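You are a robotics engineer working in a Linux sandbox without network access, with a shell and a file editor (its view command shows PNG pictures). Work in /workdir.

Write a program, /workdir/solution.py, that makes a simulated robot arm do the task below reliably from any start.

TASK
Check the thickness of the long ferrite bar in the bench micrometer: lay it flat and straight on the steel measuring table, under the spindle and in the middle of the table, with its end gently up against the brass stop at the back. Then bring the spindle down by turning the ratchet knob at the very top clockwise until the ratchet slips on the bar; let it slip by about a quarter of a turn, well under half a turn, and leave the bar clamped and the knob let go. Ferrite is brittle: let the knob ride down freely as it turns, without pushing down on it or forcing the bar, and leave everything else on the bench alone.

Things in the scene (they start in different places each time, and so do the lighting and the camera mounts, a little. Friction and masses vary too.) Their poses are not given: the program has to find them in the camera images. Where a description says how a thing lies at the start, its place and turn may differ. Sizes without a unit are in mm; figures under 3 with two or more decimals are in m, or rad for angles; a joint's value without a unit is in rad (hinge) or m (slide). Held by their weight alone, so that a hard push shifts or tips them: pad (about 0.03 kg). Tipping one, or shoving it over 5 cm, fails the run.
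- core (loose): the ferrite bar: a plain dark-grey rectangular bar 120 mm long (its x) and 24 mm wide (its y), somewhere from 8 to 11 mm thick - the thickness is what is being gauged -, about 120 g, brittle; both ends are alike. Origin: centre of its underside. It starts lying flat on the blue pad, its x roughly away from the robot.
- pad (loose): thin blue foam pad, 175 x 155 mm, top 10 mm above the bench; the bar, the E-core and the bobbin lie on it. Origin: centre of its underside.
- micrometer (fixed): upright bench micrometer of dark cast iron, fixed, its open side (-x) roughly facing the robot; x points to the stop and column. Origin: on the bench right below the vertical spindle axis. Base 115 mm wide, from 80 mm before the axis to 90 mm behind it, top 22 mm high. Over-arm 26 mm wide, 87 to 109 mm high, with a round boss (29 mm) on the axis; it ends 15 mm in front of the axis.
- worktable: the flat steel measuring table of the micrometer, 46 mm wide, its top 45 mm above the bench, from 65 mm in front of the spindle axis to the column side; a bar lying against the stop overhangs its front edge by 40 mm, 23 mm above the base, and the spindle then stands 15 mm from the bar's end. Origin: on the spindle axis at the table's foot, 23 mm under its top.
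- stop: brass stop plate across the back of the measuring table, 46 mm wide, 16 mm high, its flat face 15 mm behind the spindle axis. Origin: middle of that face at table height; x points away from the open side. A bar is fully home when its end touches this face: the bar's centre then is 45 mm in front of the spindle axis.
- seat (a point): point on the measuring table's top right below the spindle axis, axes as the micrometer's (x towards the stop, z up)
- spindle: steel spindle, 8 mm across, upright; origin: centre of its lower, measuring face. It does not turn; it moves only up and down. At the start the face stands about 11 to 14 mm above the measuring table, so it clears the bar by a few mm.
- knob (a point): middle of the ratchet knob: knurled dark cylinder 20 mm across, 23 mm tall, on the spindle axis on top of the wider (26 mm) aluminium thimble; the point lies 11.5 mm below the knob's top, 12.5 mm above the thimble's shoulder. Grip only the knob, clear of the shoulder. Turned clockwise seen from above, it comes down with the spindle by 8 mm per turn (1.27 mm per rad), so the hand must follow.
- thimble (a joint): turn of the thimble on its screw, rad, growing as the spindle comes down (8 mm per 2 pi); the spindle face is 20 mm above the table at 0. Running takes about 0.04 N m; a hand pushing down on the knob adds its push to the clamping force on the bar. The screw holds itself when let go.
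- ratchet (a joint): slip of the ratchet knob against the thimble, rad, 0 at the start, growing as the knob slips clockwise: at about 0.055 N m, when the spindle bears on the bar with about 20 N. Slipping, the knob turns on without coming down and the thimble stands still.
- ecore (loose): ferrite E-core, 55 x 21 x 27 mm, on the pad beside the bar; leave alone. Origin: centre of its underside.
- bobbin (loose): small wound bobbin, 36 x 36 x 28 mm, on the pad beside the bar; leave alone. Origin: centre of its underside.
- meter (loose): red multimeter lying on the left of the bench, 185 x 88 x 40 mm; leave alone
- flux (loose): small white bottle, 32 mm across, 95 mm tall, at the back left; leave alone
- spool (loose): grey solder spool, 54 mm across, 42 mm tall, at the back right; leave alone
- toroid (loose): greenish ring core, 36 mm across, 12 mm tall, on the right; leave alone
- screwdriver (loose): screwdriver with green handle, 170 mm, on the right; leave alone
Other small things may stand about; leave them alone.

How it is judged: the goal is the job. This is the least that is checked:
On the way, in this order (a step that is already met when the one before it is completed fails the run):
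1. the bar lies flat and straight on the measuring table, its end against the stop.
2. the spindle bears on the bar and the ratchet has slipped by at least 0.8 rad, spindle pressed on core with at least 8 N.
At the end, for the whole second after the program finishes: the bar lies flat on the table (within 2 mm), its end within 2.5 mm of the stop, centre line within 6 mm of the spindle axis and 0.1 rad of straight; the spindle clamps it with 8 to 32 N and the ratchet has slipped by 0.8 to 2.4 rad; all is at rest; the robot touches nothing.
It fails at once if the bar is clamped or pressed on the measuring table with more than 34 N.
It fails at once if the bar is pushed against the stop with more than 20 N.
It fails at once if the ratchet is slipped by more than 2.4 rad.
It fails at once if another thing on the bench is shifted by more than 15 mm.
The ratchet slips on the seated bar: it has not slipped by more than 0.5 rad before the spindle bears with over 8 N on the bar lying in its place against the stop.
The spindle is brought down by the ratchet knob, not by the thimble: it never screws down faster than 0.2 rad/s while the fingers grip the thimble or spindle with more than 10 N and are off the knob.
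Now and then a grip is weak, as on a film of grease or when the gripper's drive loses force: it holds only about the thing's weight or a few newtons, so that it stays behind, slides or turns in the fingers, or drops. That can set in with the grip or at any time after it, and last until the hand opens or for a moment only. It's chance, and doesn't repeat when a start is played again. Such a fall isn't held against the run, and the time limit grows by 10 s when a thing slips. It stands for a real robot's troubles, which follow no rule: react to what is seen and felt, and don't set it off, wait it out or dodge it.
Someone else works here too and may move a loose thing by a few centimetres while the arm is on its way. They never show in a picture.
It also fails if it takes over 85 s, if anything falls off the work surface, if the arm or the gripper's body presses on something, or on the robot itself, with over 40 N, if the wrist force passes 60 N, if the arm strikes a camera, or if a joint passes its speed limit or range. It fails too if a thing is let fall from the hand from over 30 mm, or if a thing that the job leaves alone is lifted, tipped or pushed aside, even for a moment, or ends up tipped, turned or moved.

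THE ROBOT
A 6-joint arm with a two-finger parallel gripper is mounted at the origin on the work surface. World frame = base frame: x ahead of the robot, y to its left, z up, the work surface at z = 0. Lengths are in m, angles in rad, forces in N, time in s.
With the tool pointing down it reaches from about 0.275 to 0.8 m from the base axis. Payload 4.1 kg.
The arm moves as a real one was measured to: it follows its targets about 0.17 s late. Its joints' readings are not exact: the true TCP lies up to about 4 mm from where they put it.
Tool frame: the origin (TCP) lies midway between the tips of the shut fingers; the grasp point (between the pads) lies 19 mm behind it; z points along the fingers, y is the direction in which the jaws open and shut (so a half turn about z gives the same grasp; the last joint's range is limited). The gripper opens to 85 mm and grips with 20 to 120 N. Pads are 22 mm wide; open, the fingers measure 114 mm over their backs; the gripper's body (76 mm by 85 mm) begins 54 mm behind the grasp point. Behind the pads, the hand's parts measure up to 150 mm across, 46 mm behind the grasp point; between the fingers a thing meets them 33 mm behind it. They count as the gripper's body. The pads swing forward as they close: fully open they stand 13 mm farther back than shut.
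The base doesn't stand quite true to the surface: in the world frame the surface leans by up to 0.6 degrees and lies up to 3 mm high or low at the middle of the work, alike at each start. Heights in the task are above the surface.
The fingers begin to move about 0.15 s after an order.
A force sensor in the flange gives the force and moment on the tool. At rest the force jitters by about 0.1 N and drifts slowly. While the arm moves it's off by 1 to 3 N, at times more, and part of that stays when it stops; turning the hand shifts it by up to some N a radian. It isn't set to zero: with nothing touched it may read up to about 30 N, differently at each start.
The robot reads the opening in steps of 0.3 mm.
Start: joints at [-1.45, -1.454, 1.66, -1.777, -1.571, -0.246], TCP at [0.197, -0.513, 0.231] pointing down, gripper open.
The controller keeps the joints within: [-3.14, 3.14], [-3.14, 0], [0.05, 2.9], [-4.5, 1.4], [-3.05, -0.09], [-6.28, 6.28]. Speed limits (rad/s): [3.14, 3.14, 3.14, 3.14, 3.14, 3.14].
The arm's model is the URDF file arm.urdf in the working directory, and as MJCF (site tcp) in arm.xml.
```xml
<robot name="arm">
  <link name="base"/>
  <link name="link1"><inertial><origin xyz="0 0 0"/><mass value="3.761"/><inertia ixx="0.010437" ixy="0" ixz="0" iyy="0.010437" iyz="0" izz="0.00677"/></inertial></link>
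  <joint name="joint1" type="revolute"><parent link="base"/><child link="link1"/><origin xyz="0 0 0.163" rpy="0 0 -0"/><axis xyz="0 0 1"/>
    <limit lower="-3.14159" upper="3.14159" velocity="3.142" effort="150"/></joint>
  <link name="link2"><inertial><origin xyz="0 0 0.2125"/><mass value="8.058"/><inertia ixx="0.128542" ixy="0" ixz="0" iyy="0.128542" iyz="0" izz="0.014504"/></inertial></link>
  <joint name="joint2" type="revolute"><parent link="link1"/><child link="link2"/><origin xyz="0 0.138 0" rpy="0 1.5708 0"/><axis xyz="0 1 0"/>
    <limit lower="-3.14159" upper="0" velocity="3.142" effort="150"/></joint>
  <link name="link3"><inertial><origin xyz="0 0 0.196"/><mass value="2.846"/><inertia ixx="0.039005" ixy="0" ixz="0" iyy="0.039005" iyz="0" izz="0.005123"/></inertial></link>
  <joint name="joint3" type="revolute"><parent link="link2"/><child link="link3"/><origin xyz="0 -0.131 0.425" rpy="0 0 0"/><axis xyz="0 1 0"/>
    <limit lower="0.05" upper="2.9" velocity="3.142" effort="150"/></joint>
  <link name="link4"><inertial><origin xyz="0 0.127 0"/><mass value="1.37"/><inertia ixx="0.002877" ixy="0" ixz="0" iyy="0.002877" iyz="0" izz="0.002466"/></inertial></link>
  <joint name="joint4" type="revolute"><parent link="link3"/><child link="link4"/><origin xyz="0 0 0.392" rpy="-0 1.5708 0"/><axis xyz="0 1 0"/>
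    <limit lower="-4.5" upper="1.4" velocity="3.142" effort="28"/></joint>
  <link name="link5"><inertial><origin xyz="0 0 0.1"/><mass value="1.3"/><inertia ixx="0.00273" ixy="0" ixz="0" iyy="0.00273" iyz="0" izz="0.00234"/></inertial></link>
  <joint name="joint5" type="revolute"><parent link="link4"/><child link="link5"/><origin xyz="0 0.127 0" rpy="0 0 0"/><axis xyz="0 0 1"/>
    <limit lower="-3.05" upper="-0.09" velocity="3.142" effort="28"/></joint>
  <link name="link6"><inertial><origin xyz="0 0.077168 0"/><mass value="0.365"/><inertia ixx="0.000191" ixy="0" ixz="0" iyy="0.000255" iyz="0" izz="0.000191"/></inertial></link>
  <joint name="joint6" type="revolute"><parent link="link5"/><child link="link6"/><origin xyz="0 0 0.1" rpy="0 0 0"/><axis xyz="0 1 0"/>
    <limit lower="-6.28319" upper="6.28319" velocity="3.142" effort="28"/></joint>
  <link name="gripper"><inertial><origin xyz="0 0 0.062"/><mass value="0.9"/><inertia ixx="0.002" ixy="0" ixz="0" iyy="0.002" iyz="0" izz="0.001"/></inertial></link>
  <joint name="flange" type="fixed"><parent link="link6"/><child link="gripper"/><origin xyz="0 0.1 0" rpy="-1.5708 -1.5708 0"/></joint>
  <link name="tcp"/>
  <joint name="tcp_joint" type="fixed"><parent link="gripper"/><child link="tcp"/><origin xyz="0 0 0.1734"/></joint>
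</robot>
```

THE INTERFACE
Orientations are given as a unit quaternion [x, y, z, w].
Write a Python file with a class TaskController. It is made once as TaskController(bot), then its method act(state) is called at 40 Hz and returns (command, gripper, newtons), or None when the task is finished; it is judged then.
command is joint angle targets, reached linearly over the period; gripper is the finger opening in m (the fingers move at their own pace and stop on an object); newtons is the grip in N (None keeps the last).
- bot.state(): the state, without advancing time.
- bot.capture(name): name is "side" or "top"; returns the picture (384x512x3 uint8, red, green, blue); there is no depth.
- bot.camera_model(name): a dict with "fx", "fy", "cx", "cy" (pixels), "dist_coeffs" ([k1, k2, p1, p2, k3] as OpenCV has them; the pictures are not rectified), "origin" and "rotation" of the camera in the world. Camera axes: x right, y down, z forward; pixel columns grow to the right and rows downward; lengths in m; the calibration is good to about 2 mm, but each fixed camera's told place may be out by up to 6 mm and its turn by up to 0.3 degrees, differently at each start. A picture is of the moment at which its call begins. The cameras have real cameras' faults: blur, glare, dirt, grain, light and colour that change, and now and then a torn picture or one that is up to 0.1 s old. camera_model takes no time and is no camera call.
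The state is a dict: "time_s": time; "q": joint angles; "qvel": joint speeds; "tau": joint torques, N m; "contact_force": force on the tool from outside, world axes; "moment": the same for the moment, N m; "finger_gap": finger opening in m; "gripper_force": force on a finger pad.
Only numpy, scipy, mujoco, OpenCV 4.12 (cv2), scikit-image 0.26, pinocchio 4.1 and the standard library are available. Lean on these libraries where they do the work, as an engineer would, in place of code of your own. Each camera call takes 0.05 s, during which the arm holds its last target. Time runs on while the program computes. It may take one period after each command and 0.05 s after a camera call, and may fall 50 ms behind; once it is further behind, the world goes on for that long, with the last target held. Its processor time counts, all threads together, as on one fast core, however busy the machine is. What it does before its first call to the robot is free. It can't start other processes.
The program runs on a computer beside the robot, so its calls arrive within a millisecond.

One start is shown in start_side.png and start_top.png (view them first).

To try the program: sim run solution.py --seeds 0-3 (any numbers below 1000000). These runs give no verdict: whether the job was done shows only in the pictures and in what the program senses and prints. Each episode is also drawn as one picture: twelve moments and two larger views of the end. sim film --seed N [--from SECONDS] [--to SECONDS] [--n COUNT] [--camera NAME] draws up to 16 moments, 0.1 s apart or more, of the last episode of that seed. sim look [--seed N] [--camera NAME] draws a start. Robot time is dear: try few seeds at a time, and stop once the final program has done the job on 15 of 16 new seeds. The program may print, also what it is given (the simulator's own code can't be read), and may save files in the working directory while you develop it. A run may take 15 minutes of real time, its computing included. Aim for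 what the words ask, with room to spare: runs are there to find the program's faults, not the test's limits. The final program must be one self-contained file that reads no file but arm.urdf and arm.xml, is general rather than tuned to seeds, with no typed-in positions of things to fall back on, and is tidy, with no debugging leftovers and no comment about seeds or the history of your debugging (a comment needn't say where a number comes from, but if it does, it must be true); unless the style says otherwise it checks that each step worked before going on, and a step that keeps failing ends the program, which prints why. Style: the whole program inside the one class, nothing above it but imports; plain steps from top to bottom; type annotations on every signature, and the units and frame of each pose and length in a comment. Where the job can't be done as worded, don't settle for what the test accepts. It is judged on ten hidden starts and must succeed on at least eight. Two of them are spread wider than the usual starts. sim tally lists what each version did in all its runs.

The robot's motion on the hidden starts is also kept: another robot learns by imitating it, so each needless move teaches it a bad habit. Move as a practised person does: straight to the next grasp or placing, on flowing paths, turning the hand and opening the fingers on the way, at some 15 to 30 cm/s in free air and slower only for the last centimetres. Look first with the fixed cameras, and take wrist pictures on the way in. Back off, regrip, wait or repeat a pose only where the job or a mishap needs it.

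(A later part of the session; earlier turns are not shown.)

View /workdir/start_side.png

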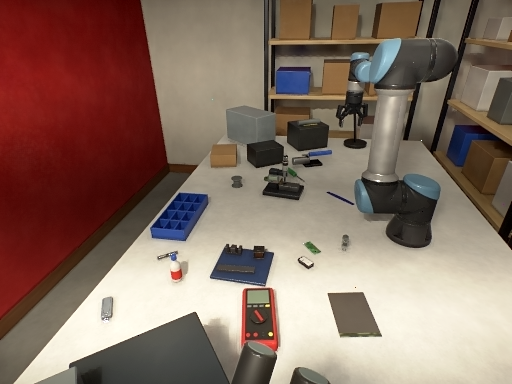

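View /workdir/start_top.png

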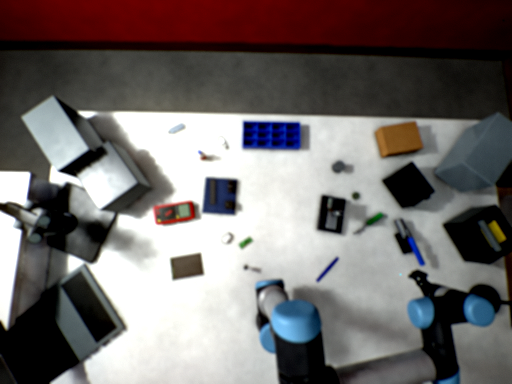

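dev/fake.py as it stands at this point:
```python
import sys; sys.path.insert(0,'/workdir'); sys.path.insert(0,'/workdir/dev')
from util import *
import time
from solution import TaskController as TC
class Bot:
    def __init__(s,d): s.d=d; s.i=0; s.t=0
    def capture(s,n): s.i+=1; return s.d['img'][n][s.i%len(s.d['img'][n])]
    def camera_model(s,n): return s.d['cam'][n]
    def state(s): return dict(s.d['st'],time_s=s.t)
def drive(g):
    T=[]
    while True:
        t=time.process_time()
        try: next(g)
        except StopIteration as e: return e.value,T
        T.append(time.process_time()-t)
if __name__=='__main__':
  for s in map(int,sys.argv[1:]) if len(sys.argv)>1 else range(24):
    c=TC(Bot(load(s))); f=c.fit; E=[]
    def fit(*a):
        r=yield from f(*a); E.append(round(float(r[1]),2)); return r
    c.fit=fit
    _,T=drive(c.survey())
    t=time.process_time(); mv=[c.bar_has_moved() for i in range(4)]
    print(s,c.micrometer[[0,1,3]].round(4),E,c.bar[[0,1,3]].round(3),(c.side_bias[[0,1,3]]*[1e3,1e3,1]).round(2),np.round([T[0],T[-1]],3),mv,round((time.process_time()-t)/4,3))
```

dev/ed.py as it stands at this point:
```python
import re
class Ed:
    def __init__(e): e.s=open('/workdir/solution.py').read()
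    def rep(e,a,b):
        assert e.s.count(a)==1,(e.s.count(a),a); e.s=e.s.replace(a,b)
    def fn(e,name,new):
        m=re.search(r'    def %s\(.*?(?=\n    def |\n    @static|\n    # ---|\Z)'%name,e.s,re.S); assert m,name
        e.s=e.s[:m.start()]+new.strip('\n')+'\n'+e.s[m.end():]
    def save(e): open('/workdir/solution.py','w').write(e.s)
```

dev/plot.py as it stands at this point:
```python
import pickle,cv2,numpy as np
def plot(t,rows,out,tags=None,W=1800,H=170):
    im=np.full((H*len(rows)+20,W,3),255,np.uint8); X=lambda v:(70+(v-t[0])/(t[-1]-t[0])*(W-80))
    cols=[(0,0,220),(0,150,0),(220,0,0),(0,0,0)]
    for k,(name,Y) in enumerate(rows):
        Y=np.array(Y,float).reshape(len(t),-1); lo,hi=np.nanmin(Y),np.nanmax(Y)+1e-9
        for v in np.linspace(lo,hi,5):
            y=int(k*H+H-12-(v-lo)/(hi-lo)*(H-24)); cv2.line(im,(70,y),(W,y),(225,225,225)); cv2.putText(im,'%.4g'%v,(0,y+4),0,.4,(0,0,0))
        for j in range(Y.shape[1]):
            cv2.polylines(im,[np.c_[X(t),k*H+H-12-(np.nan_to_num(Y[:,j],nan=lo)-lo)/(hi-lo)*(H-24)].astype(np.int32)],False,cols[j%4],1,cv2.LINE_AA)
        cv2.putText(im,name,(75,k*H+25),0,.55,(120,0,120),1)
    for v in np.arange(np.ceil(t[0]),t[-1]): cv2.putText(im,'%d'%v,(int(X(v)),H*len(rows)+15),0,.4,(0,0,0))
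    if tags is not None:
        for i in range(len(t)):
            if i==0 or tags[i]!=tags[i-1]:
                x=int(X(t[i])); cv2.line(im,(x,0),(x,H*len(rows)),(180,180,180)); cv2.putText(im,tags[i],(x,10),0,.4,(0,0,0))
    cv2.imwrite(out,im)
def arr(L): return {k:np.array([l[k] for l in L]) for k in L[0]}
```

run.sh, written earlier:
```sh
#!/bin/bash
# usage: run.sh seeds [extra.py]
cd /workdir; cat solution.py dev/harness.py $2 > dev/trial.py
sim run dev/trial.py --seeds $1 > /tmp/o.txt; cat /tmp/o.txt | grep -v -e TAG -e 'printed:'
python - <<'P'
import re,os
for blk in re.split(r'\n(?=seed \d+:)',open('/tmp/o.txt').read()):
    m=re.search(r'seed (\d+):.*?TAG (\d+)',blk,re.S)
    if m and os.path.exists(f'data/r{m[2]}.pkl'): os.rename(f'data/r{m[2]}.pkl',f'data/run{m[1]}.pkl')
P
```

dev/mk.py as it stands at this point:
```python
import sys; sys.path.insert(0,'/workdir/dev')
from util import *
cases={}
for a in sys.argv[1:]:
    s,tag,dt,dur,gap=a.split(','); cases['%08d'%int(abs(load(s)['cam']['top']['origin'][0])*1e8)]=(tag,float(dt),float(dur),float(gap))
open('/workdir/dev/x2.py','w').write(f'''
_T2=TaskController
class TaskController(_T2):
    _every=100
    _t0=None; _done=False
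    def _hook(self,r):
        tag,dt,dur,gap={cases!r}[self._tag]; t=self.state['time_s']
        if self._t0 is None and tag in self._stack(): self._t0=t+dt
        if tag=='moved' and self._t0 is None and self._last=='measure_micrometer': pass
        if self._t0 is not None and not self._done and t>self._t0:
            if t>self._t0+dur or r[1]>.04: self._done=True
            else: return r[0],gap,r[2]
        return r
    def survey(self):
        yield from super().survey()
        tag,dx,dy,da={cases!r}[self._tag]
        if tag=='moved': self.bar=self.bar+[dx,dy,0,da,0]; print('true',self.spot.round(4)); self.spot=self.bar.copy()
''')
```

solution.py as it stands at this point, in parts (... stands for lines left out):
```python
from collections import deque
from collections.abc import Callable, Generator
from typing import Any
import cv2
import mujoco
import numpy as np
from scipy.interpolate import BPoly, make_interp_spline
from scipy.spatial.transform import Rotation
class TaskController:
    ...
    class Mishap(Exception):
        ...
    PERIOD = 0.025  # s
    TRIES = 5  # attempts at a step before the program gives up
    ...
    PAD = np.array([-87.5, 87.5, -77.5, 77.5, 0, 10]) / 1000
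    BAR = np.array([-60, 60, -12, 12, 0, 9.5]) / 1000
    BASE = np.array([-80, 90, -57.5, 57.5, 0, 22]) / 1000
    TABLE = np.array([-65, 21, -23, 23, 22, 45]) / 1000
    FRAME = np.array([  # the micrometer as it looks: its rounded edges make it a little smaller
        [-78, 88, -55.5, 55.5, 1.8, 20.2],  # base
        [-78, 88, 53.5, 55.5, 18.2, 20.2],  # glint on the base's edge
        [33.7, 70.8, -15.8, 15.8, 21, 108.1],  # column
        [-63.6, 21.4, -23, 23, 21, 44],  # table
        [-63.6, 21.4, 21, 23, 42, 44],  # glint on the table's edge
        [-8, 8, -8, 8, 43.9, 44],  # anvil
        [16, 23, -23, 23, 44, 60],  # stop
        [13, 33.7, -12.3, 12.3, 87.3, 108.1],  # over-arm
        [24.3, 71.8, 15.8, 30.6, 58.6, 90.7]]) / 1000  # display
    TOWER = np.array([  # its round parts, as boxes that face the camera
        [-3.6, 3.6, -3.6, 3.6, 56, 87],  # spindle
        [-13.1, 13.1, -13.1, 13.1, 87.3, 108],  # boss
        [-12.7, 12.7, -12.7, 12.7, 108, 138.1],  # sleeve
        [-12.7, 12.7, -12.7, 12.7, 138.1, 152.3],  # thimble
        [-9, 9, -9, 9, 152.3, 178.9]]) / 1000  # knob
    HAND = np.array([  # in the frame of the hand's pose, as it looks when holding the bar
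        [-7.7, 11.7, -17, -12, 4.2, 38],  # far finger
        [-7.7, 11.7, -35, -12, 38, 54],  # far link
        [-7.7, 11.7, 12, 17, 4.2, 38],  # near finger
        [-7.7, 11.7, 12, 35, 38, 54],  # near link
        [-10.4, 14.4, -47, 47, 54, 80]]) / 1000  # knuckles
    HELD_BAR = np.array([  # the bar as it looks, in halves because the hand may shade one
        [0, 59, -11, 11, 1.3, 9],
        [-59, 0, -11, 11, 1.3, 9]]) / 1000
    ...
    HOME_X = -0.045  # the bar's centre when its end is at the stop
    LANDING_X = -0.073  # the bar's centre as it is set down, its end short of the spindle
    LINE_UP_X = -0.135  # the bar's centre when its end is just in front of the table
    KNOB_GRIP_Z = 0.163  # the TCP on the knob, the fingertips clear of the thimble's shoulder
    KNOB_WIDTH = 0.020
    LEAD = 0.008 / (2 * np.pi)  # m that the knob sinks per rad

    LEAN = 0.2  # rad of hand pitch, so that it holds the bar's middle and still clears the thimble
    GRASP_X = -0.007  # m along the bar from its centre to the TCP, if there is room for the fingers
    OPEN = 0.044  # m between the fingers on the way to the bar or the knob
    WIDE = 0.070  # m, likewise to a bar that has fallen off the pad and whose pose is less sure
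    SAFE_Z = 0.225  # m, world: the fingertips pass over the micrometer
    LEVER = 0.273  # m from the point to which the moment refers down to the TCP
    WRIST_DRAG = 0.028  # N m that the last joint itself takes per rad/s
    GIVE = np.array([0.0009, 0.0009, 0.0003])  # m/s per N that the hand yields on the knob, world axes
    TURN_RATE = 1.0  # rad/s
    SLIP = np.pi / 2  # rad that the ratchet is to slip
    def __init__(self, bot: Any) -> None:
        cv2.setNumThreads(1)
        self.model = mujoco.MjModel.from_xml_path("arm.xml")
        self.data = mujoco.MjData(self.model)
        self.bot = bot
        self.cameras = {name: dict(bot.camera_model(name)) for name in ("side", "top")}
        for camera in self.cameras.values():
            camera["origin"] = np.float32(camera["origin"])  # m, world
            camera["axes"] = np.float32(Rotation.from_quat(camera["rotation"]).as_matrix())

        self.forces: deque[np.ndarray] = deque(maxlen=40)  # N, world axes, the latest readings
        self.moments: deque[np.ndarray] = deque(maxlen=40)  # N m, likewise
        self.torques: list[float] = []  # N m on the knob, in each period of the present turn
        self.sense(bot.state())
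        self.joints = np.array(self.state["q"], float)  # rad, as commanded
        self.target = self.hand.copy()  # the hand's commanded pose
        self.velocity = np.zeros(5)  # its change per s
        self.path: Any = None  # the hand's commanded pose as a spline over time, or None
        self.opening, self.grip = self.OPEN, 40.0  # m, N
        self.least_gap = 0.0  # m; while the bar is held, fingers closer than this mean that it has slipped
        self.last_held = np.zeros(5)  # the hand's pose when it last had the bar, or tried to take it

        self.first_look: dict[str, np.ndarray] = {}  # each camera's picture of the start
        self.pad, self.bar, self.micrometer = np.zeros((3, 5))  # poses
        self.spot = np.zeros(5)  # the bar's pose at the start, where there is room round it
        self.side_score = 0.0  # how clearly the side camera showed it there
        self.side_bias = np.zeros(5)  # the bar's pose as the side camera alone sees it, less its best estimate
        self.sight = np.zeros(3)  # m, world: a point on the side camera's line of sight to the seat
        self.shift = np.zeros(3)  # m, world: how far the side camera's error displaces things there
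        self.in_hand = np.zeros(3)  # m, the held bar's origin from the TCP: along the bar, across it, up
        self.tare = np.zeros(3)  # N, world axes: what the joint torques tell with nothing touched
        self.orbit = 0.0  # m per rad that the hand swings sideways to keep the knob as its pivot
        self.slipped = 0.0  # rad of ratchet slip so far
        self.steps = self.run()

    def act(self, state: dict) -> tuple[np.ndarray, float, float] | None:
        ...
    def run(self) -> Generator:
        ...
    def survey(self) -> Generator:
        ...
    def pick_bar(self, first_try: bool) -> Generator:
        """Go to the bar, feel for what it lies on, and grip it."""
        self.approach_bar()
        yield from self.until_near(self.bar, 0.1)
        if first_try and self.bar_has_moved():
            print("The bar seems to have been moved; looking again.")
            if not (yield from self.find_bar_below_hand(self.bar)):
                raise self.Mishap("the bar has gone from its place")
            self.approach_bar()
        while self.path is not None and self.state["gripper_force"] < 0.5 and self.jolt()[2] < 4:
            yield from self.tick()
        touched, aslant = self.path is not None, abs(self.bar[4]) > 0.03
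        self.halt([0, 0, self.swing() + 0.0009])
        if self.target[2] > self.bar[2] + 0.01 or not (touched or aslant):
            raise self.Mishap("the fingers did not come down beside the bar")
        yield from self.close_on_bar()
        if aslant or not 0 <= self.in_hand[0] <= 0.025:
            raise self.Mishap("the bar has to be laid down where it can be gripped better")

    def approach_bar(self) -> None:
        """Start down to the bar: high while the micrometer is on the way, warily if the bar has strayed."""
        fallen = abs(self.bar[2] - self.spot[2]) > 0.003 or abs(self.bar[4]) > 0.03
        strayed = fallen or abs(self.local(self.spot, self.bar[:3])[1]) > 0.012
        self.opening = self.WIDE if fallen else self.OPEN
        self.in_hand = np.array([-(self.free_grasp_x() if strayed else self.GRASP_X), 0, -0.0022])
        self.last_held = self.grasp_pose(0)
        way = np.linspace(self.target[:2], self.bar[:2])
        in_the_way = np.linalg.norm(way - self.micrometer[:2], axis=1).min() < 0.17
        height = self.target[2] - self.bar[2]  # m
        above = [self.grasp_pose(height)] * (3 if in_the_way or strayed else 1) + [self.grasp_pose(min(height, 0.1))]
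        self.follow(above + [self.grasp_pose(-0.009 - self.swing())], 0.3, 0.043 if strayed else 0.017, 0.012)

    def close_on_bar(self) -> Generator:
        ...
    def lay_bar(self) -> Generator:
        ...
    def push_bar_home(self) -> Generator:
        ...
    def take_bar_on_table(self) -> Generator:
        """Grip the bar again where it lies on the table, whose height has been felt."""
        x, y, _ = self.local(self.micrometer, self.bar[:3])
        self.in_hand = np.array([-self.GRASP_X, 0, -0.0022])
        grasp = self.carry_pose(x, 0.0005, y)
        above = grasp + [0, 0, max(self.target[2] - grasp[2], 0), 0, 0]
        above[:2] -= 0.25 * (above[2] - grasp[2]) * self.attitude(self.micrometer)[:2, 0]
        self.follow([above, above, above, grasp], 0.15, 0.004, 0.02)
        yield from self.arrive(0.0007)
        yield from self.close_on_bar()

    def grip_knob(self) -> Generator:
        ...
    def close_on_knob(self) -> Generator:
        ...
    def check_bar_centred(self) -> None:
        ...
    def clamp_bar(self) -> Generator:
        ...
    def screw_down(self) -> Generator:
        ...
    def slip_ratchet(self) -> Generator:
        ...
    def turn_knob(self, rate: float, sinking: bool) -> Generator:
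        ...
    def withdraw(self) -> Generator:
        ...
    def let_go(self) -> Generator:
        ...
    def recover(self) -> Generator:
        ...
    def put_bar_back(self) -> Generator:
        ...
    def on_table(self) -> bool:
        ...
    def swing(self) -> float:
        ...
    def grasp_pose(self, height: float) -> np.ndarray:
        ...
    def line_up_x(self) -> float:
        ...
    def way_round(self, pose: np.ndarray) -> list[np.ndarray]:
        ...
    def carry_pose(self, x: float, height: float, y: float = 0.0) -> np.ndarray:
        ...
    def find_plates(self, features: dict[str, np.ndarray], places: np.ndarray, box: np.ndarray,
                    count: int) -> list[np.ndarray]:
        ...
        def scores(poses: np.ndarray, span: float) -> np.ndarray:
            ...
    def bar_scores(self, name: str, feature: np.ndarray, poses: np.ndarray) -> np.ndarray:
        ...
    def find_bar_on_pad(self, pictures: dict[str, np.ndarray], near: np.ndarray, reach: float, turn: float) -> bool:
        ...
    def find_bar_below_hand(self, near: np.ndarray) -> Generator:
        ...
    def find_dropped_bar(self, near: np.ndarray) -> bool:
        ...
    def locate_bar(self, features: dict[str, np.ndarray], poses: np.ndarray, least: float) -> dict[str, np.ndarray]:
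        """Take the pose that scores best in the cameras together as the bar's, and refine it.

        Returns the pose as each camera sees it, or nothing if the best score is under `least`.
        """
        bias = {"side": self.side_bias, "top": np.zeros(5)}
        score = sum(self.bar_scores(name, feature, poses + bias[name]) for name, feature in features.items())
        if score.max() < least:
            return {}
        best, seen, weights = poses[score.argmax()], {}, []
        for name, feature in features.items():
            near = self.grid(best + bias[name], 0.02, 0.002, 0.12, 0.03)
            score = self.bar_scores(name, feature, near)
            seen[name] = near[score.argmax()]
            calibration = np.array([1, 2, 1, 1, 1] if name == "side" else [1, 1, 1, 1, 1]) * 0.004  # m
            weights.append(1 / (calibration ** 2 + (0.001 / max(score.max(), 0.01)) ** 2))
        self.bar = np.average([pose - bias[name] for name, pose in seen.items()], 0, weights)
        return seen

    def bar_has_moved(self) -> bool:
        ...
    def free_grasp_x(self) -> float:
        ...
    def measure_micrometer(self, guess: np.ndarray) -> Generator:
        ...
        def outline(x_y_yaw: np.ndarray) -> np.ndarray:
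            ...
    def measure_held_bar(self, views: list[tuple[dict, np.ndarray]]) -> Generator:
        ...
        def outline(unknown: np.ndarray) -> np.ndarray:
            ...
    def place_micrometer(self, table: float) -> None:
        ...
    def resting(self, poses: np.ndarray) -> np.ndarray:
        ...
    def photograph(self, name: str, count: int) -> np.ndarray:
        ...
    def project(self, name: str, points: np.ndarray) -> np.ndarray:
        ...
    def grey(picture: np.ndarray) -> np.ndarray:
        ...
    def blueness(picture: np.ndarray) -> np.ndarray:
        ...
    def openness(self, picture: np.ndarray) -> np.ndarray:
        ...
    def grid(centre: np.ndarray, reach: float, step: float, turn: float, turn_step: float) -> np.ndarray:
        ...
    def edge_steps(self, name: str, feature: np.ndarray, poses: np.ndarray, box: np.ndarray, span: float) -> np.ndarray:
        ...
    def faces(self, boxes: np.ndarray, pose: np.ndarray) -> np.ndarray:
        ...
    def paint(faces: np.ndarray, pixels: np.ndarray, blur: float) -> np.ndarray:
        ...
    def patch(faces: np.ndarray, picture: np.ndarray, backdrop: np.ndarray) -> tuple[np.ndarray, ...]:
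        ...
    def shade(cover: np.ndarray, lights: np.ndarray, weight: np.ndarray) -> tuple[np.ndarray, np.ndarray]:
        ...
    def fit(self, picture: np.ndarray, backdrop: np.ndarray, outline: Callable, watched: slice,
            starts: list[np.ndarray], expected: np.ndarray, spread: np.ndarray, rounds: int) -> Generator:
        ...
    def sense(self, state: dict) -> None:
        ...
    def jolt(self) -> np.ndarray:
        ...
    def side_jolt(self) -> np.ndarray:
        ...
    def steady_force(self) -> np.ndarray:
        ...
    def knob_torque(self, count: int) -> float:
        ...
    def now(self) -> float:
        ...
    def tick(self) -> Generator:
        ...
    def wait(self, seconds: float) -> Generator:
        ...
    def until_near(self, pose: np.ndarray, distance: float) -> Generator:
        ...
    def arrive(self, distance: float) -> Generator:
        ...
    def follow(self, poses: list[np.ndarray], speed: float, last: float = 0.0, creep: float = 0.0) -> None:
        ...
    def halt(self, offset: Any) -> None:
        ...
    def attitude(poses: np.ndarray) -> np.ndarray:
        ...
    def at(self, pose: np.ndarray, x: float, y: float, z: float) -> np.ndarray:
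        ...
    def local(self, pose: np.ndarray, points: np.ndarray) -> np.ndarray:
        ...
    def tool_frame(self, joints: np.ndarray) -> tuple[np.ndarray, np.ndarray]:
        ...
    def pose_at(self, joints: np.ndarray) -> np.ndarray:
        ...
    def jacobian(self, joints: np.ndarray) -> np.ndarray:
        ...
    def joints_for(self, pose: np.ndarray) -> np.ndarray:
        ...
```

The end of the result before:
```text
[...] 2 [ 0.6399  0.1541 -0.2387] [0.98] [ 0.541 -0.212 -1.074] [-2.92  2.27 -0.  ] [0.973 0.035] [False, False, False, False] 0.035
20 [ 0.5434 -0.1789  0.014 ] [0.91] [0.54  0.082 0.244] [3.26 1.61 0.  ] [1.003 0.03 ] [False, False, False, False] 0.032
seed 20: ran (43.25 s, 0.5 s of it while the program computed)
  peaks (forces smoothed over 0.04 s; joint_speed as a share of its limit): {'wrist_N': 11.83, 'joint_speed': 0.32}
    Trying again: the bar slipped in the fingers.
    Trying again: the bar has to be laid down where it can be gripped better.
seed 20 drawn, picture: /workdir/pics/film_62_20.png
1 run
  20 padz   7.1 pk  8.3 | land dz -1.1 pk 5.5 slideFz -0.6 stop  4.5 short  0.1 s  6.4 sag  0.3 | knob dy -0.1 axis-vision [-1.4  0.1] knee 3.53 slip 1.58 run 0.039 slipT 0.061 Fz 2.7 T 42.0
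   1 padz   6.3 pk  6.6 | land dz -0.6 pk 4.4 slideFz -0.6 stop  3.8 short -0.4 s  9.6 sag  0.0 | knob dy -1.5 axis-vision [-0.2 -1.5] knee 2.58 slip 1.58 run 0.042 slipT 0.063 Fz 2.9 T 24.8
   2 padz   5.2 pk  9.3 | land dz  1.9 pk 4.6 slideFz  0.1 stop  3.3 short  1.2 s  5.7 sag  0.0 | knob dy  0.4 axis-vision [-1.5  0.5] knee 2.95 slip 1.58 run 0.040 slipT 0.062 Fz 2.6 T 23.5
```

```bash
cd /workdir && cat > dev/cmp.py <<'P'
from fake import *
np.set_printoptions(suppress=True,linewidth=200,precision=4)
T=[]
for s in map(int,sys.argv[1:]):
    D=pickle.load(open(f'/workdir/data/run{s}.pkl','rb')); P=D['pics']
    ims={n:[im for m,st,im in P if m==n and st['time_s']<.45] for n in('side','top')}
    for d in (dict(cam=D['cam'],st=P[0][1],img=ims),load(s)):
        c=TC(Bot(d)); drive(c.survey()); print(s,c.bar,c.side_bias,c.pad,c.side_score)
        for n in ('side','top'):
            bar=c.bar; im=c.first_look[n]; lo=c.project(n,bar[None,:3])[0].astype(int)-[40,40]; Z=6
            cr=im[lo[1]:lo[1]+70,lo[0]:lo[0]+80,::-1]; cr=cv2.resize((255*(cr/255).clip(0,1)**.6).astype(np.uint8),None,fx=Z,fy=Z,interpolation=cv2.INTER_CUBIC)
            q=c.project(n,np.array([c.at(bar,x,y,.005)[:3] for x,y in((-.06,-.012),(.06,-.012),(.06,.012),(-.06,.012))]))
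            cv2.polylines(cr,[np.int32(((q-lo+.5)*Z-.5)*16)],True,(0,0,255),1,cv2.LINE_AA,4); T.append(cr)
cv2.imwrite('/tmp/a.png',np.vstack([np.hstack(T[i:i+4]) for i in range(0,len(T),4)]))
P
python dev/cmp.py 2 1
```

View /tmp/a.png

```text
2 [ 0.5352 -0.221   0.01   -1.0834  0.    ] [ 0.0028  0.011   0.     -0.      0.    ] [ 0.53  -0.244  0.    -0.9    0.   ] 0.40382016
2 [ 0.5409 -0.2123  0.01   -1.0737  0.    ] [-0.0029  0.0023  0.     -0.      0.    ] [ 0.53  -0.244  0.    -0.9    0.   ] 0.40675643
1 [ 0.6599  0.1474  0.01   -0.1     0.    ] [ 0.0021 -0.0064 -0.      0.      0.    ] [0.658 0.12  0.    0.05  0.   ] 0.6060648
1 [ 0.6599  0.1474  0.01   -0.1     0.    ] [ 0.0021 -0.0064 -0.      0.      0.    ] [0.658 0.12  0.    0.05  0.   ] 0.60794586
```

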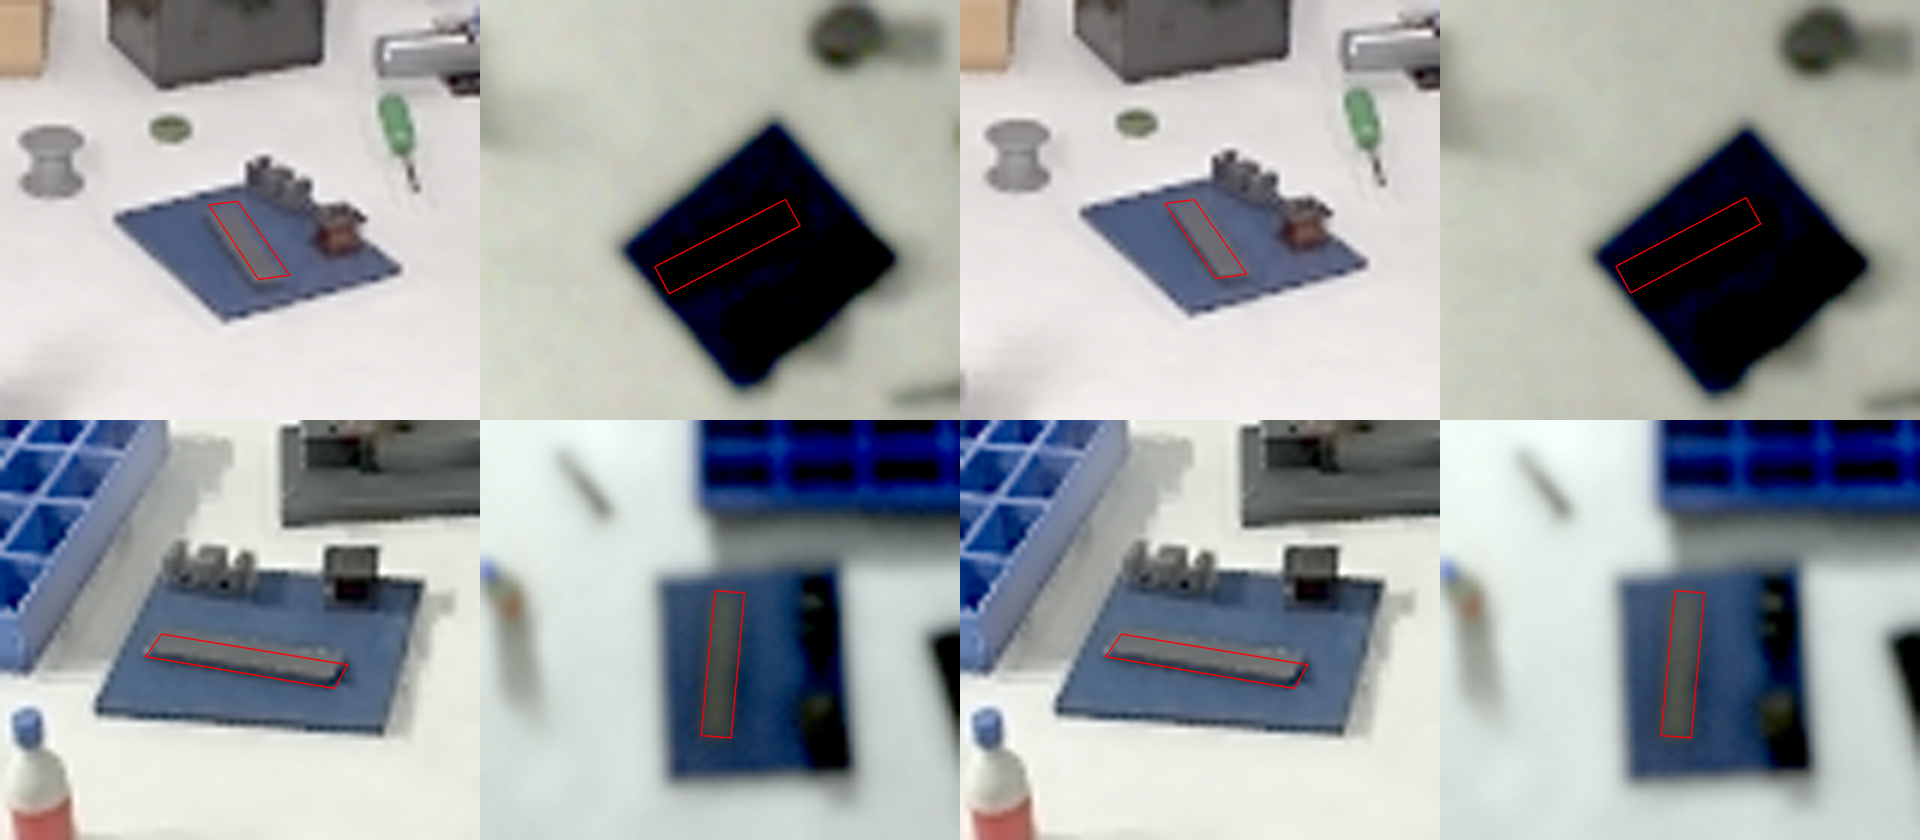

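```bash
cd /workdir && cat > dev/cmp2.py <<'P'
from fake import *
import os
np.set_printoptions(suppress=True,linewidth=200,precision=1)
for s in range(24):
    ds=[load(s)]
    if os.path.exists(f'/workdir/data/run{s}.pkl'):
        D=pickle.load(open(f'/workdir/data/run{s}.pkl','rb')); P=D['pics']
        ds.append(dict(cam=D['cam'],st=P[0][1],img={n:[im for m,st,im in P if m==n and st['time_s']<.45] for n in('side','top')}))
    o=[]; ref=None
    for d in ds:
        c=TC(Bot(d)); f=c.locate_bar; R={}
        def lb(feat,*a):
            r=f(feat,*a); R.update({n:(p,c.bar_scores(n,feat[n],p[None])[0]) for n,p in r.items()}); return r
        c.locate_bar=lb; c.measure_micrometer=lambda g:iter(()) 
        def mm(g):
            return True
            yield
        c.measure_micrometer=mm
        drive(c.survey())
        if ref is None: ref=c.bar.copy()
        o.append(' '.join('%s %s s%.2f'%(n,c.local(ref,p[:3])[:2]*1e3,sc) for n,(p,sc) in R.items())+' bar %s'%(c.local(ref,c.bar[:3])[:2]*1e3))
    print(s,' || '.join(o))
P
python dev/cmp2.py
```

```text
Traceback (most recent call last):
  File "/workdir/dev/cmp2.py", line 8, in <module>
    ds.append(dict(cam=D['cam'],st=P[0][1],img={n:[im for m,st,im in P if m==n and st['time_s']<.45] for n in('side','top')}))
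                                   ~^^^
IndexError: list index out of range
```

```bash
cd /workdir && sed -i "s/        ds.append(dict(cam/        if P: ds.append(dict(cam/" dev/cmp2.py && python dev/cmp2.py
```

```text
0 side [-0.7  7.3] s0.42 top [ 1.8 -2.4] s1.25 bar [0. 0.]
1 side [ 2.7 -6.1] s0.61 top [-2.1  1.4] s1.00 bar [0. 0.] || side [ 2.7 -6.1] s0.61 top [-2.1  1.4] s1.09 bar [-0.  0.]
2 side [-3.4 -1.5] s0.41 top [4.9 5.4] s0.16 bar [0. 0.] || side [-3.4 -1.5] s0.41 top [  9.4 -19.8] s0.15 bar [ 4.9 -9.2]
3 side [0. 0.] s0.58 top [0. 0.] s1.33 bar [0. 0.] || side [0. 0.] s0.57 top [0. 0.] s1.30 bar [0. 0.]
4 side [-0.9 15. ] s0.28 top [-0.7 -3.4] s1.55 bar [0. 0.] || side [ 1.1 15.5] s0.28 top [-0.7 -3.4] s1.53 bar [0.7 0.2]
5 side [0. 0.] s0.61 top [0. 0.] s0.74 bar [0. 0.] || side [0. 0.] s0.62 top [0. 0.] s0.75 bar [0. 0.]
6 side [-3.6  4. ] s0.38 top [ 1.9 -0.6] s1.58 bar [0. 0.] || side [-3.6  4. ] s0.38 top [ 1.9 -0.6] s1.52 bar [-0.  0.]
7 side [4.9 2.1] s0.53 top [-2.1  0.4] s1.52 bar [0. 0.] || side [4.9 2.1] s0.53 top [-2.1  0.4] s1.51 bar [-0.  0.]
8 side [-0.1  0.1] s0.36 top [ 12.9 -13.7] s0.00 bar [0. 0.] || side [-1.4  0.6] s0.36 top [ 14.2 -14.2] s0.00 bar [-1.3  0.5]
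9 side [-6.9 13.9] s0.40 top [ 4.7 -3.2] s0.85 bar [0. 0.] || side [-8.  14.8] s0.40 top [ 3.6 -2.3] s0.87 bar [-1.1  0.9]
10 side [-0.3 11.5] s0.32 top [-0.4 -2.6] s1.64 bar [0. 0.] || side [-1.3 11.4] s0.32 top [ 0.6 -2.5] s1.63 bar [0.2 0. ]
11 side [ 7.  -0.6] s0.36 top [-7.   0.6] s0.36 bar [0. 0.] || side [ 7.  -0.6] s0.35 top [-7.   0.6] s0.34 bar [ 0.1 -0. ]
12 side [ 1.9 -3.3] s0.55 top [-1.8  0.9] s1.18 bar [0. 0.] || side [ 2.9 -3.4] s0.55 top [-2.9 -1. ] s1.17 bar [-0.2 -1.6]
13 side [-1.4 -3.6] s0.44 top [1.6 1.2] s0.67 bar [0. 0.] || side [-1.4 -3.6] s0.44 top [1.6 1.2] s0.65 bar [-0. -0.]
14 side [ 4.1 -4.1] s0.52 top [-2.9  0.7] s1.09 bar [0. 0.] || side [ 3.3 -5.3] s0.52 top [-3.7 -0.5] s1.09 bar [-0.8 -1.2]
15 side [-4.   6.2] s0.12 top [ 0.8 -0.8] s1.59 bar [0. 0.] || side [-4.   6.2] s0.12 top [ 0.8 -0.8] s1.63 bar [-0.  0.]
16 side [ 4.1 -4.3] s0.40 top [-3.5  2.5] s1.09 bar [0. 0.] || side [ 4.1 -4.3] s0.40 top [-5.3  3.5] s1.06 bar [-1.   0.6]
17 side [ 3.3 -7.7] s0.27 top [-2.4  2.1] s1.73 bar [0. 0.] || side [ 2.8 -9.6] s0.28 top [-2.4  2.1] s1.75 bar [-0.1 -0.4]
18 side [-2.   4.5] s0.47 top [ 1.1 -1. ] s1.24 bar [0. 0.] || side [-2.4  6.5] s0.47 top [ 1.1 -1. ] s1.24 bar [-0.1  0.4]
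19 side [ 0.4 -4.9] s0.48 top [-0.7  1.3] s1.40 bar [0. 0.] || side [ 0.5 -4. ] s0.47 top [-0.6  2.3] s1.32 bar [0.1 1. ]
20 side [3.6 0.8] s0.53 top [-2.8  0.3] s1.49 bar [0. 0.] || side [5.5 0.3] s0.53 top [-2.8  0.3] s1.56 bar [ 0.9 -0.2]
21 side [-7.   4.7] s0.26 top [ 3.1 -0.5] s1.19 bar [0. 0.] || side [-6.7  3.7] s0.25 top [ 0.9 -0.1] s1.29 bar [-1.4  0.2]
22 side [0.3 1.6] s0.53 top [-0.1 -0.4] s1.56 bar [0. 0.] || side [0.3 1.6] s0.53 top [-2. -0.] s1.53 bar [-1.1  0.2]
23 side [-5.4  6.1] s0.39 top [ 1.7 -1.1] s1.84 bar [0. 0.]
```

```bash
cd /workdir && python - <<'P'
import sys; sys.path.insert(0,'dev')
from ed import Ed
e=Ed()
e.rep("(0.001 / max(score.max(), 0.01)) ** 2))","(0.0006 / max(score.max(), 0.01) ** 2) ** 2))")
e.rep('''        touched, aslant = self.path is not None, abs(self.bar[4]) > 0.03
        self.halt([0, 0, self.swing() + 0.0009])
''','''        touched, aslant = self.path is not None, abs(self.bar[4]) > 0.03
        self.halt([0, 0, self.swing() + 0.0009])
        self.missed = True
''')
e.rep('''        yield from self.close_on_bar()
        if aslant or''','''        yield from self.close_on_bar()
        self.missed = False
        if aslant or''')
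e.rep('''        """Start down to the bar: high while the micrometer is on the way, warily if the bar has strayed."""
        fallen = abs(self.bar[2] - self.spot[2]) > 0.003 or abs(self.bar[4]) > 0.03
        strayed = fallen or abs(self.local(self.spot, self.bar[:3])[1]) > 0.012
        self.opening = self.WIDE if fallen else self.OPEN
''','''        """Start down to the bar: high while the micrometer is on the way, warily if the bar has strayed."""
        unsure = self.missed or abs(self.bar[2] - self.spot[2]) > 0.003 or abs(self.bar[4]) > 0.03
        strayed = unsure or abs(self.local(self.spot, self.bar[:3])[1]) > 0.012
        self.opening = self.WIDE if unsure else self.OPEN
''')
e.rep("# m, likewise to a bar that has fallen off the pad and whose pose is less sure","# m, likewise to a bar whose pose is unsure: it has fallen off the pad or been missed")
e.rep('''        self.last_held = np.zeros(5)  #''','''        self.missed = False  # whether the last try to pick the bar up came to nothing
        self.last_held = np.zeros(5)  #''')
e.save()
P
sed -n 150,200p solution.py
```

```text
        yield from self.clamp_bar()
        yield from self.withdraw()

    def survey(self) -> Generator:
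        """Find the pad, the bar on it and the micrometer."""
        for _ in range(self.TRIES):
            self.first_look = {name: self.photograph(name, 4) for name in self.cameras}
            light = {name: np.log(self.grey(picture) + 30) for name, picture in self.first_look.items()}
            not_blue = {name: light[name] - 3 * self.blueness(picture) for name, picture in self.first_look.items()}
            places = self.grid(np.array([0.55, 0, 0, 0, 0]), 0.48, 0.016, 0.9, 0.18)
            reach = np.hypot(places[:, 0], places[:, 1])
            places = places[(reach > 0.38) & (reach < 0.82) & (places[:, 0] > 0.33)]
            self.pad = self.find_plates(not_blue, places, self.PAD, 1)[0]
            places = places[np.linalg.norm(places[:, :2] - self.pad[:2], axis=1) > 0.13]
            if self.find_bar_on_pad(self.first_look, self.pad * [1, 1, 1, 0, 1], 0.075, 1.5):
                self.spot = self.bar.copy()
                for guess in self.find_plates(light, places, self.BASE, 3):
                    if (yield from self.measure_micrometer(guess)):
                        return
            yield from self.wait(0.3)
        raise self.Mishap("the bar and the micrometer can't be found")

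    def pick_bar(self, first_try: bool) -> Generator:
        """Go to the bar, feel for what it lies on, and grip it."""
        self.approach_bar()
        yield from self.until_near(self.bar, 0.1)
        if first_try and self.bar_has_moved():
            print("The bar seems to have been moved; looking again.")
            if not (yield from self.find_bar_below_hand(self.bar)):
                raise self.Mishap("the bar has gone from its place")
            self.approach_bar()
        while self.path is not None and self.state["gripper_force"] < 0.5 and self.jolt()[2] < 4:
            yield from self.tick()
        touched, aslant = self.path is not None, abs(self.bar[4]) > 0.03
        self.halt([0, 0, self.swing() + 0.0009])
        self.missed = True
        if self.target[2] > self.bar[2] + 0.01 or not (touched or aslant):
            raise self.Mishap("the fingers did not come down beside the bar")
        yield from self.close_on_bar()
        self.missed = False
        if aslant or not 0 <= self.in_hand[0] <= 0.025:
            raise self.Mishap("the bar has to be laid down where it can be gripped better")

    def approach_bar(self) -> None:
        """Start down to the bar: high while the micrometer is on the way, warily if the bar has strayed."""
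        unsure = self.missed or abs(self.bar[2] - self.spot[2]) > 0.003 or abs(self.bar[4]) > 0.03
        strayed = unsure or abs(self.local(self.spot, self.bar[:3])[1]) > 0.012
        self.opening = self.WIDE if unsure else self.OPEN
        self.in_hand = np.array([-(self.free_grasp_x() if strayed else self.GRASP_X), 0, -0.0022])
        self.last_held = self.grasp_pose(0)
        way = np.linspace(self.target[:2], self.bar[:2])
```

```bash
cd /workdir && python - <<'P'
s=open('dev/mk.py').read()
s=s.replace("        if tag=='moved': self.bar","        if tag=='biased': self.bar=self.bar+[dx,dy,0,0,0]; self.side_bias=self.side_bias-[dx,dy,0,0,0]; self.spot=self.bar.copy()\n        if tag=='moved': self.bar")
open('dev/mk.py','w').write(s)
P
python dev/mk.py 3,biased,0.0,-0.015,0; dev/run.sh 3 dev/x2.py; python dev/summ.py 3; python - <<'P'
import sys; sys.path.insert(0,'/workdir/dev')
from plot import *
np.set_printoptions(suppress=True,linewidth=220,precision=4)
for s in (3,):
    D=pickle.load(open(f'/workdir/data/run{s}.pkl','rb')); A=arr(D['log']); print(s)
    for e in D['ev']: print('  ',e[0],round(e[1],2),e[2]['bar'],e[2]['hand'],e[2]['in_hand'])
P
sim tally | tail -3
```

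```text
seed 3: ran (29.64 s, 0.19 s of it while the program computed)
  peaks (forces smoothed over 0.04 s; joint_speed as a share of its limit): {'wrist_N': 47.07, 'joint_speed': 0.22}
    Trying again: the fingers did not close on the bar's width.
    Trying again: the bar has to be laid down where it can be gripped better.
    Trying again: the fingers did not come down beside the bar.
    Trying again: the bar has to be laid down where it can be gripped better.
    Giving up: the hand bumped into something.
seed 3 drawn, picture: /workdir/pics/film_63_3.png
1 run
   3 padz  14.3 pk  7.0 ...IndexError('index 0 is out of  T 28.3
3
   measure_micrometer 0.0 [ 0.661  0.143  0.01  -0.57   0.   ] [ 0.1973 -0.5134  0.2313 -1.204  -0.    ] [0. 0. 0.]
   pick_bar 0.84 [ 0.661  0.128  0.01  -0.57   0.   ] [ 0.1973 -0.5134  0.2313 -1.204  -0.    ] [ 0.007   0.     -0.0022]
   close_on_bar 4.84 [ 0.661  0.128  0.01  -0.57   0.   ] [ 0.6551  0.1318  0.0143 -0.57    0.1999] [ 0.007   0.     -0.0022]
   recover 5.77 [ 0.661  0.128  0.01  -0.57   0.   ] [ 0.6551  0.1318  0.0172 -0.57    0.1999] [ 0.007   0.     -0.0022]
   let_go 6.07 [ 0.661  0.128  0.01  -0.57   0.   ] [ 0.6551  0.1318  0.0172 -0.57    0.1999] [ 0.007   0.     -0.0022]
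   find_bar_below_hand 6.49 [ 0.661  0.128  0.01  -0.57   0.   ] [ 0.6551  0.1318  0.0172 -0.57    0.1999] [ 0.007   0.     -0.0022]
   pick_bar 7.22 [ 0.6601  0.1288  0.01   -0.57    0.    ] [ 0.6553  0.1318  0.0828 -0.5701  0.2005] [-0.01    0.     -0.0022]
   close_on_bar 11.27 [ 0.6601  0.1288  0.01   -0.57    0.    ] [ 0.6685  0.1234  0.0004 -0.57    0.2001] [-0.01    0.     -0.0022]
   recover 11.77 [ 0.6601  0.1288  0.01   -0.57    0.    ] [ 0.6689  0.1234  0.0096 -0.5701  0.2011] [-0.01    0.     -0.0022]
   put_bar_back 12.07 [ 0.661  0.128  0.01  -0.57   0.   ] [ 0.6688  0.1234  0.0096 -0.5701  0.2009] [-0.01    0.     -0.0022]
   let_go 15.19 [ 0.661  0.128  0.01  -0.57   0.   ] [ 0.6694  0.1226  0.0095 -0.57    0.2001] [-0.01    0.     -0.0022]
   find_bar_below_hand 15.47 [ 0.661  0.128  0.01  -0.57   0.   ] [ 0.6694  0.1226  0.0093 -0.57    0.2001] [-0.01    0.     -0.0022]
   pick_bar 16.24 [ 0.6564  0.1176  0.01   -0.64    0.    ] [ 0.6697  0.1226  0.0836 -0.57    0.2006] [ 0.007   0.     -0.0022]
   recover 17.24 [ 0.6564  0.1176  0.01   -0.64    0.    ] [ 0.6509  0.1218  0.0267 -0.6393  0.1995] [ 0.007   0.     -0.0022]
   find_bar_below_hand 17.57 [ 0.6564  0.1176  0.01   -0.64    0.    ] [ 0.651   0.1218  0.0291 -0.6394  0.1998] [ 0.007   0.     -0.0022]
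   pick_bar 18.24 [ 0.6538  0.1188  0.01   -0.61    0.    ] [ 0.6511  0.1218  0.0838 -0.6399  0.2005] [-0.015   0.     -0.0022]
   close_on_bar 22.32 [ 0.6538  0.1188  0.01   -0.61    0.    ] [ 0.6662  0.1102  0.0003 -0.61    0.2001] [-0.015   0.     -0.0022]
   recover 22.82 [ 0.6538  0.1188  0.01   -0.61    0.    ] [ 0.6665  0.1102  0.0096 -0.6101  0.2012] [-0.015   0.     -0.0022]
   put_bar_back 23.12 [ 0.661  0.128  0.01  -0.57   0.   ] [ 0.6664  0.1102  0.0096 -0.6101  0.2009] [-0.015   0.     -0.0022]
   let_go 26.27 [ 0.661  0.128  0.01  -0.57   0.   ] [ 0.6737  0.1199  0.0095 -0.57    0.2003] [-0.015   0.     -0.0022]
   find_bar_below_hand 26.54 [ 0.661  0.128  0.01  -0.57   0.   ] [ 0.6737  0.1199  0.0093 -0.5701  0.2004] [-0.015   0.     -0.0022]
   pick_bar 27.32 [ 0.6577  0.1179  0.01   -0.67    0.    ] [ 0.674   0.1199  0.0836 -0.5701  0.2006] [ 0.007   0.     -0.0022]
   end 28.34 [ 0.6577  0.1179  0.01   -0.67    0.    ] [ 0.6524  0.1222  0.026  -0.6692  0.1998] [ 0.007   0.     -0.0022]
version 15, dev/trial.py: 1 runs, on seeds 20; peak wrist force 12 N, highest fall 32 mm, largest shift of a thing to be left alone 1 mm
version 16, dev/trial.py: 1 runs, on seeds 3; peak wrist force 47 N, highest fall 0 mm, largest shift of a thing to be left alone 7 mm
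The program as it stands hasn't run.
```

```bash
cd /workdir && python - <<'P'
import sys; sys.path.insert(0,'/workdir/dev')
from plot import *
np.set_printoptions(suppress=True,linewidth=250,precision=1)
for s in range(1,23):
    try: D=pickle.load(open(f'/workdir/data/run{s}.pkl','rb')); A=arr(D['log']); i=np.nonzero(A['tag']=='close_on_bar')[0][0]
    except Exception as e: continue
    yaw=A['p'][i,3]; ex=np.array([np.cos(yaw),np.sin(yaw),0]); ey=np.array([-np.sin(yaw),np.cos(yaw),0])
    M=A['moment']; F=A['contact_force']; m0=np.median(M[i-12:i-4],0); f0=np.median(F[i-12:i-4],0)
    j=i+np.argmax(F[i:i+5,2]); roll=((M[j]-m0)@ex-0.273*(F[j]-f0)@ey)
    k=np.arange(i+7,i+14)
    print(s,'z %.1f'%(A['p'][i,2]*1e3),'Fz %.1f arm %.1f'%((F[j]-f0)[2],roll/(F[j]-f0)[2]*1e3),'gap',A['finger_gap'][k]*1e3,'Fy',(M[k]-m0)@ex/.273,'g',A['gripper_force'][k])
P
```

```text
1 z 6.3 Fz 6.6 arm 16.3 gap [41.5 38.2 34.4 30.6 27.1 23.3 21.7] Fy [ 0.  -0.5 -1.3 -0.7 -0.5  1.4  0.1] g [ 0.   0.   0.5  0.3  0.2 15.2 60.2]
2 z 5.2 Fz 9.3 arm -27.7 gap [41.5 38.2 34.4 30.6 27.1 23.3 21.7] Fy [ 0.  -0.1 -0.8 -0.6 -0.3  1.   0.4] g [ 0.   0.   0.2  0.2  0.2 15.3 59.9]
3 z 14.3 Fz 7.0 arm 17.1 gap [41.5 38.2 34.4 30.6 27.1 23.3 19.5] Fy [0. 0. 0. 0. 0. 0. 0.] g [0. 0. 0. 0. 0. 0. 0.]
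4 z 4.1 Fz 7.1 arm 15.2 gap [41.5 38.2 34.4 30.6 27.1 23.3 21.7] Fy [ 0.  -0.  -0.   0.  -0.  -1.4 -0.1] g [ 0.   0.   0.   0.   0.1 16.9 60. ]
5 z 8.4 Fz 7.5 arm -6.7 gap [41.5 38.2 34.4 30.6 27.1 23.3 21.7] Fy [-0.1 -0.2 -0.2 -0.2 -0.2 -0.2  0.3] g [ 0.   0.   0.   0.   0.  15.2 60.1]
6 z 6.0 Fz 10.8 arm 19.3 gap [41.5 38.2 34.4 30.6 27.1 23.3 21.7] Fy [-0.   0.   0.1  0.  -0.  -2.1  0.1] g [ 0.   0.   0.   0.   0.  15.2 59.8]
7 z 7.3 Fz 9.0 arm 31.6 gap [41.5 38.2 34.4 30.6 27.1 23.3 21.7] Fy [-0.  -0.  -0.  -0.   0.1 -0.8 -0.2] g [ 0.   0.   0.   0.   0.  15.  59.9]
8 z 4.8 Fz 8.7 arm 14.3 gap [41.5 38.2 34.4 30.6 27.1 23.3 21.7] Fy [ 0.2  0.4  0.2  0.5  0.4 -2.3  0. ] g [ 0.   0.1  0.1  0.2  0.2 15.2 60. ]
9 z 6.2 Fz 6.7 arm 26.0 gap [41.5 38.2 34.4 30.6 27.1 23.3 21.7] Fy [-0.  -0.  -2.9 -0.1 -0.2  2.5  0. ] g [ 0.   0.   0.3  0.   0.  15.  60.2]
10 z 5.8 Fz 8.3 arm 32.8 gap [41.5 38.2 34.4 30.6 27.1 23.3 21.7] Fy [ 0.   0.1  0.   0.  -0.2 -0.2  0.1] g [ 0.   0.   0.   0.   0.5 15.4 59.8]
11 z 7.1 Fz 9.4 arm 24.4 gap [41.5 38.2 34.4 30.6 27.1 23.3 21.7] Fy [-0.  -0.   0.   1.7 -0.  -1.2 -0. ] g [ 0.   0.   0.   0.3  0.  15.1 59.5]
12 z 7.4 Fz 6.9 arm 20.3 gap [41.5 38.2 34.4 30.6 27.1 23.3 21.7] Fy [-0.  -0.  -0.  -0.  -2.  -0.5  0.1] g [ 0.   0.   0.   0.   1.2 15.6 60.1]
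13 z 6.7 Fz 8.7 arm -0.4 gap [41.5 38.2 34.4 30.6 27.1 23.3 21.7] Fy [-0.  -0.  -0.  -1.8  0.   1.8  0.2] g [ 0.   0.   0.   1.3  0.  15.3 60.1]
14 z 7.4 Fz 10.9 arm 15.8 gap [41.5 38.2 34.4 30.6 27.1 23.3 22. ] Fy [-0.  -0.  -0.  -2.2 -0.  -0.9  0.2] g [ 0.   0.   0.   1.   0.  18.2 58.6]
15 z 4.7 Fz 6.1 arm 20.3 gap [41.5 38.2 34.4 30.6 27.1 23.3 21.7] Fy [-0.  -0.  -0.  -2.  -0.4  1.4 -0.1] g [ 0.   0.   0.   1.6  0.2 15.3 60. ]
16 z 6.8 Fz 9.3 arm 21.4 gap [41.5 38.2 34.4 30.6 27.1 23.3 21.7] Fy [ 0.   1.4  0.5  0.9  0.3 -0.5 -0.2] g [ 0.   0.2  0.4  0.3  0.2 15.2 59.7]
17 z 5.3 Fz 8.4 arm 29.3 gap [41.5 38.2 34.4 30.6 27.1 23.3 21.7] Fy [ 0.1  0.1  0.1  0.2 -0.2  1.6 -0.1] g [ 0.   0.   0.   0.   0.1 15.5 59.8]
18 z 7.7 Fz 9.5 arm 23.9 gap [41.5 38.2 34.4 30.6 27.1 23.3 21.7] Fy [-0.  -0.1 -0.1  0.1 -0.2  1.4  0.1] g [ 0.   0.   0.2  0.   0.  15.1 59.6]
19 z 7.8 Fz 10.7 arm 29.1 gap [41.5 38.2 34.4 30.6 27.1 23.3 21.7] Fy [ 0.  -0.  -0.  -0.  -0.   1.5  0.1] g [ 0.   0.   0.   0.   0.  15.2 59.7]
20 z 7.1 Fz 8.3 arm 37.8 gap [41.5 38.2 34.4 30.6 27.1 23.3 21.7] Fy [ 0.   0.8 -0.1  0.1  0.2 -1.9  0. ] g [ 0.   1.   0.   0.1  0.1 15.  59.7]
21 z 4.2 Fz 7.4 arm 6.0 gap [41.5 38.2 34.4 30.6 27.1 23.3 21.7] Fy [-0.1 -1.6 -1.2 -0.9 -0.6  2.5 -0.1] g [ 0.   1.3  0.5  0.3  0.2 15.2 60.1]
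22 z 6.8 Fz 7.1 arm 32.0 gap [41.5 38.2 34.4 30.6 27.1 23.3 21.7] Fy [-0.  -0.  -0.  -0.1  1.  -1.  -0. ] g [ 0.   0.   0.   0.   0.  15.1 59.8]
```

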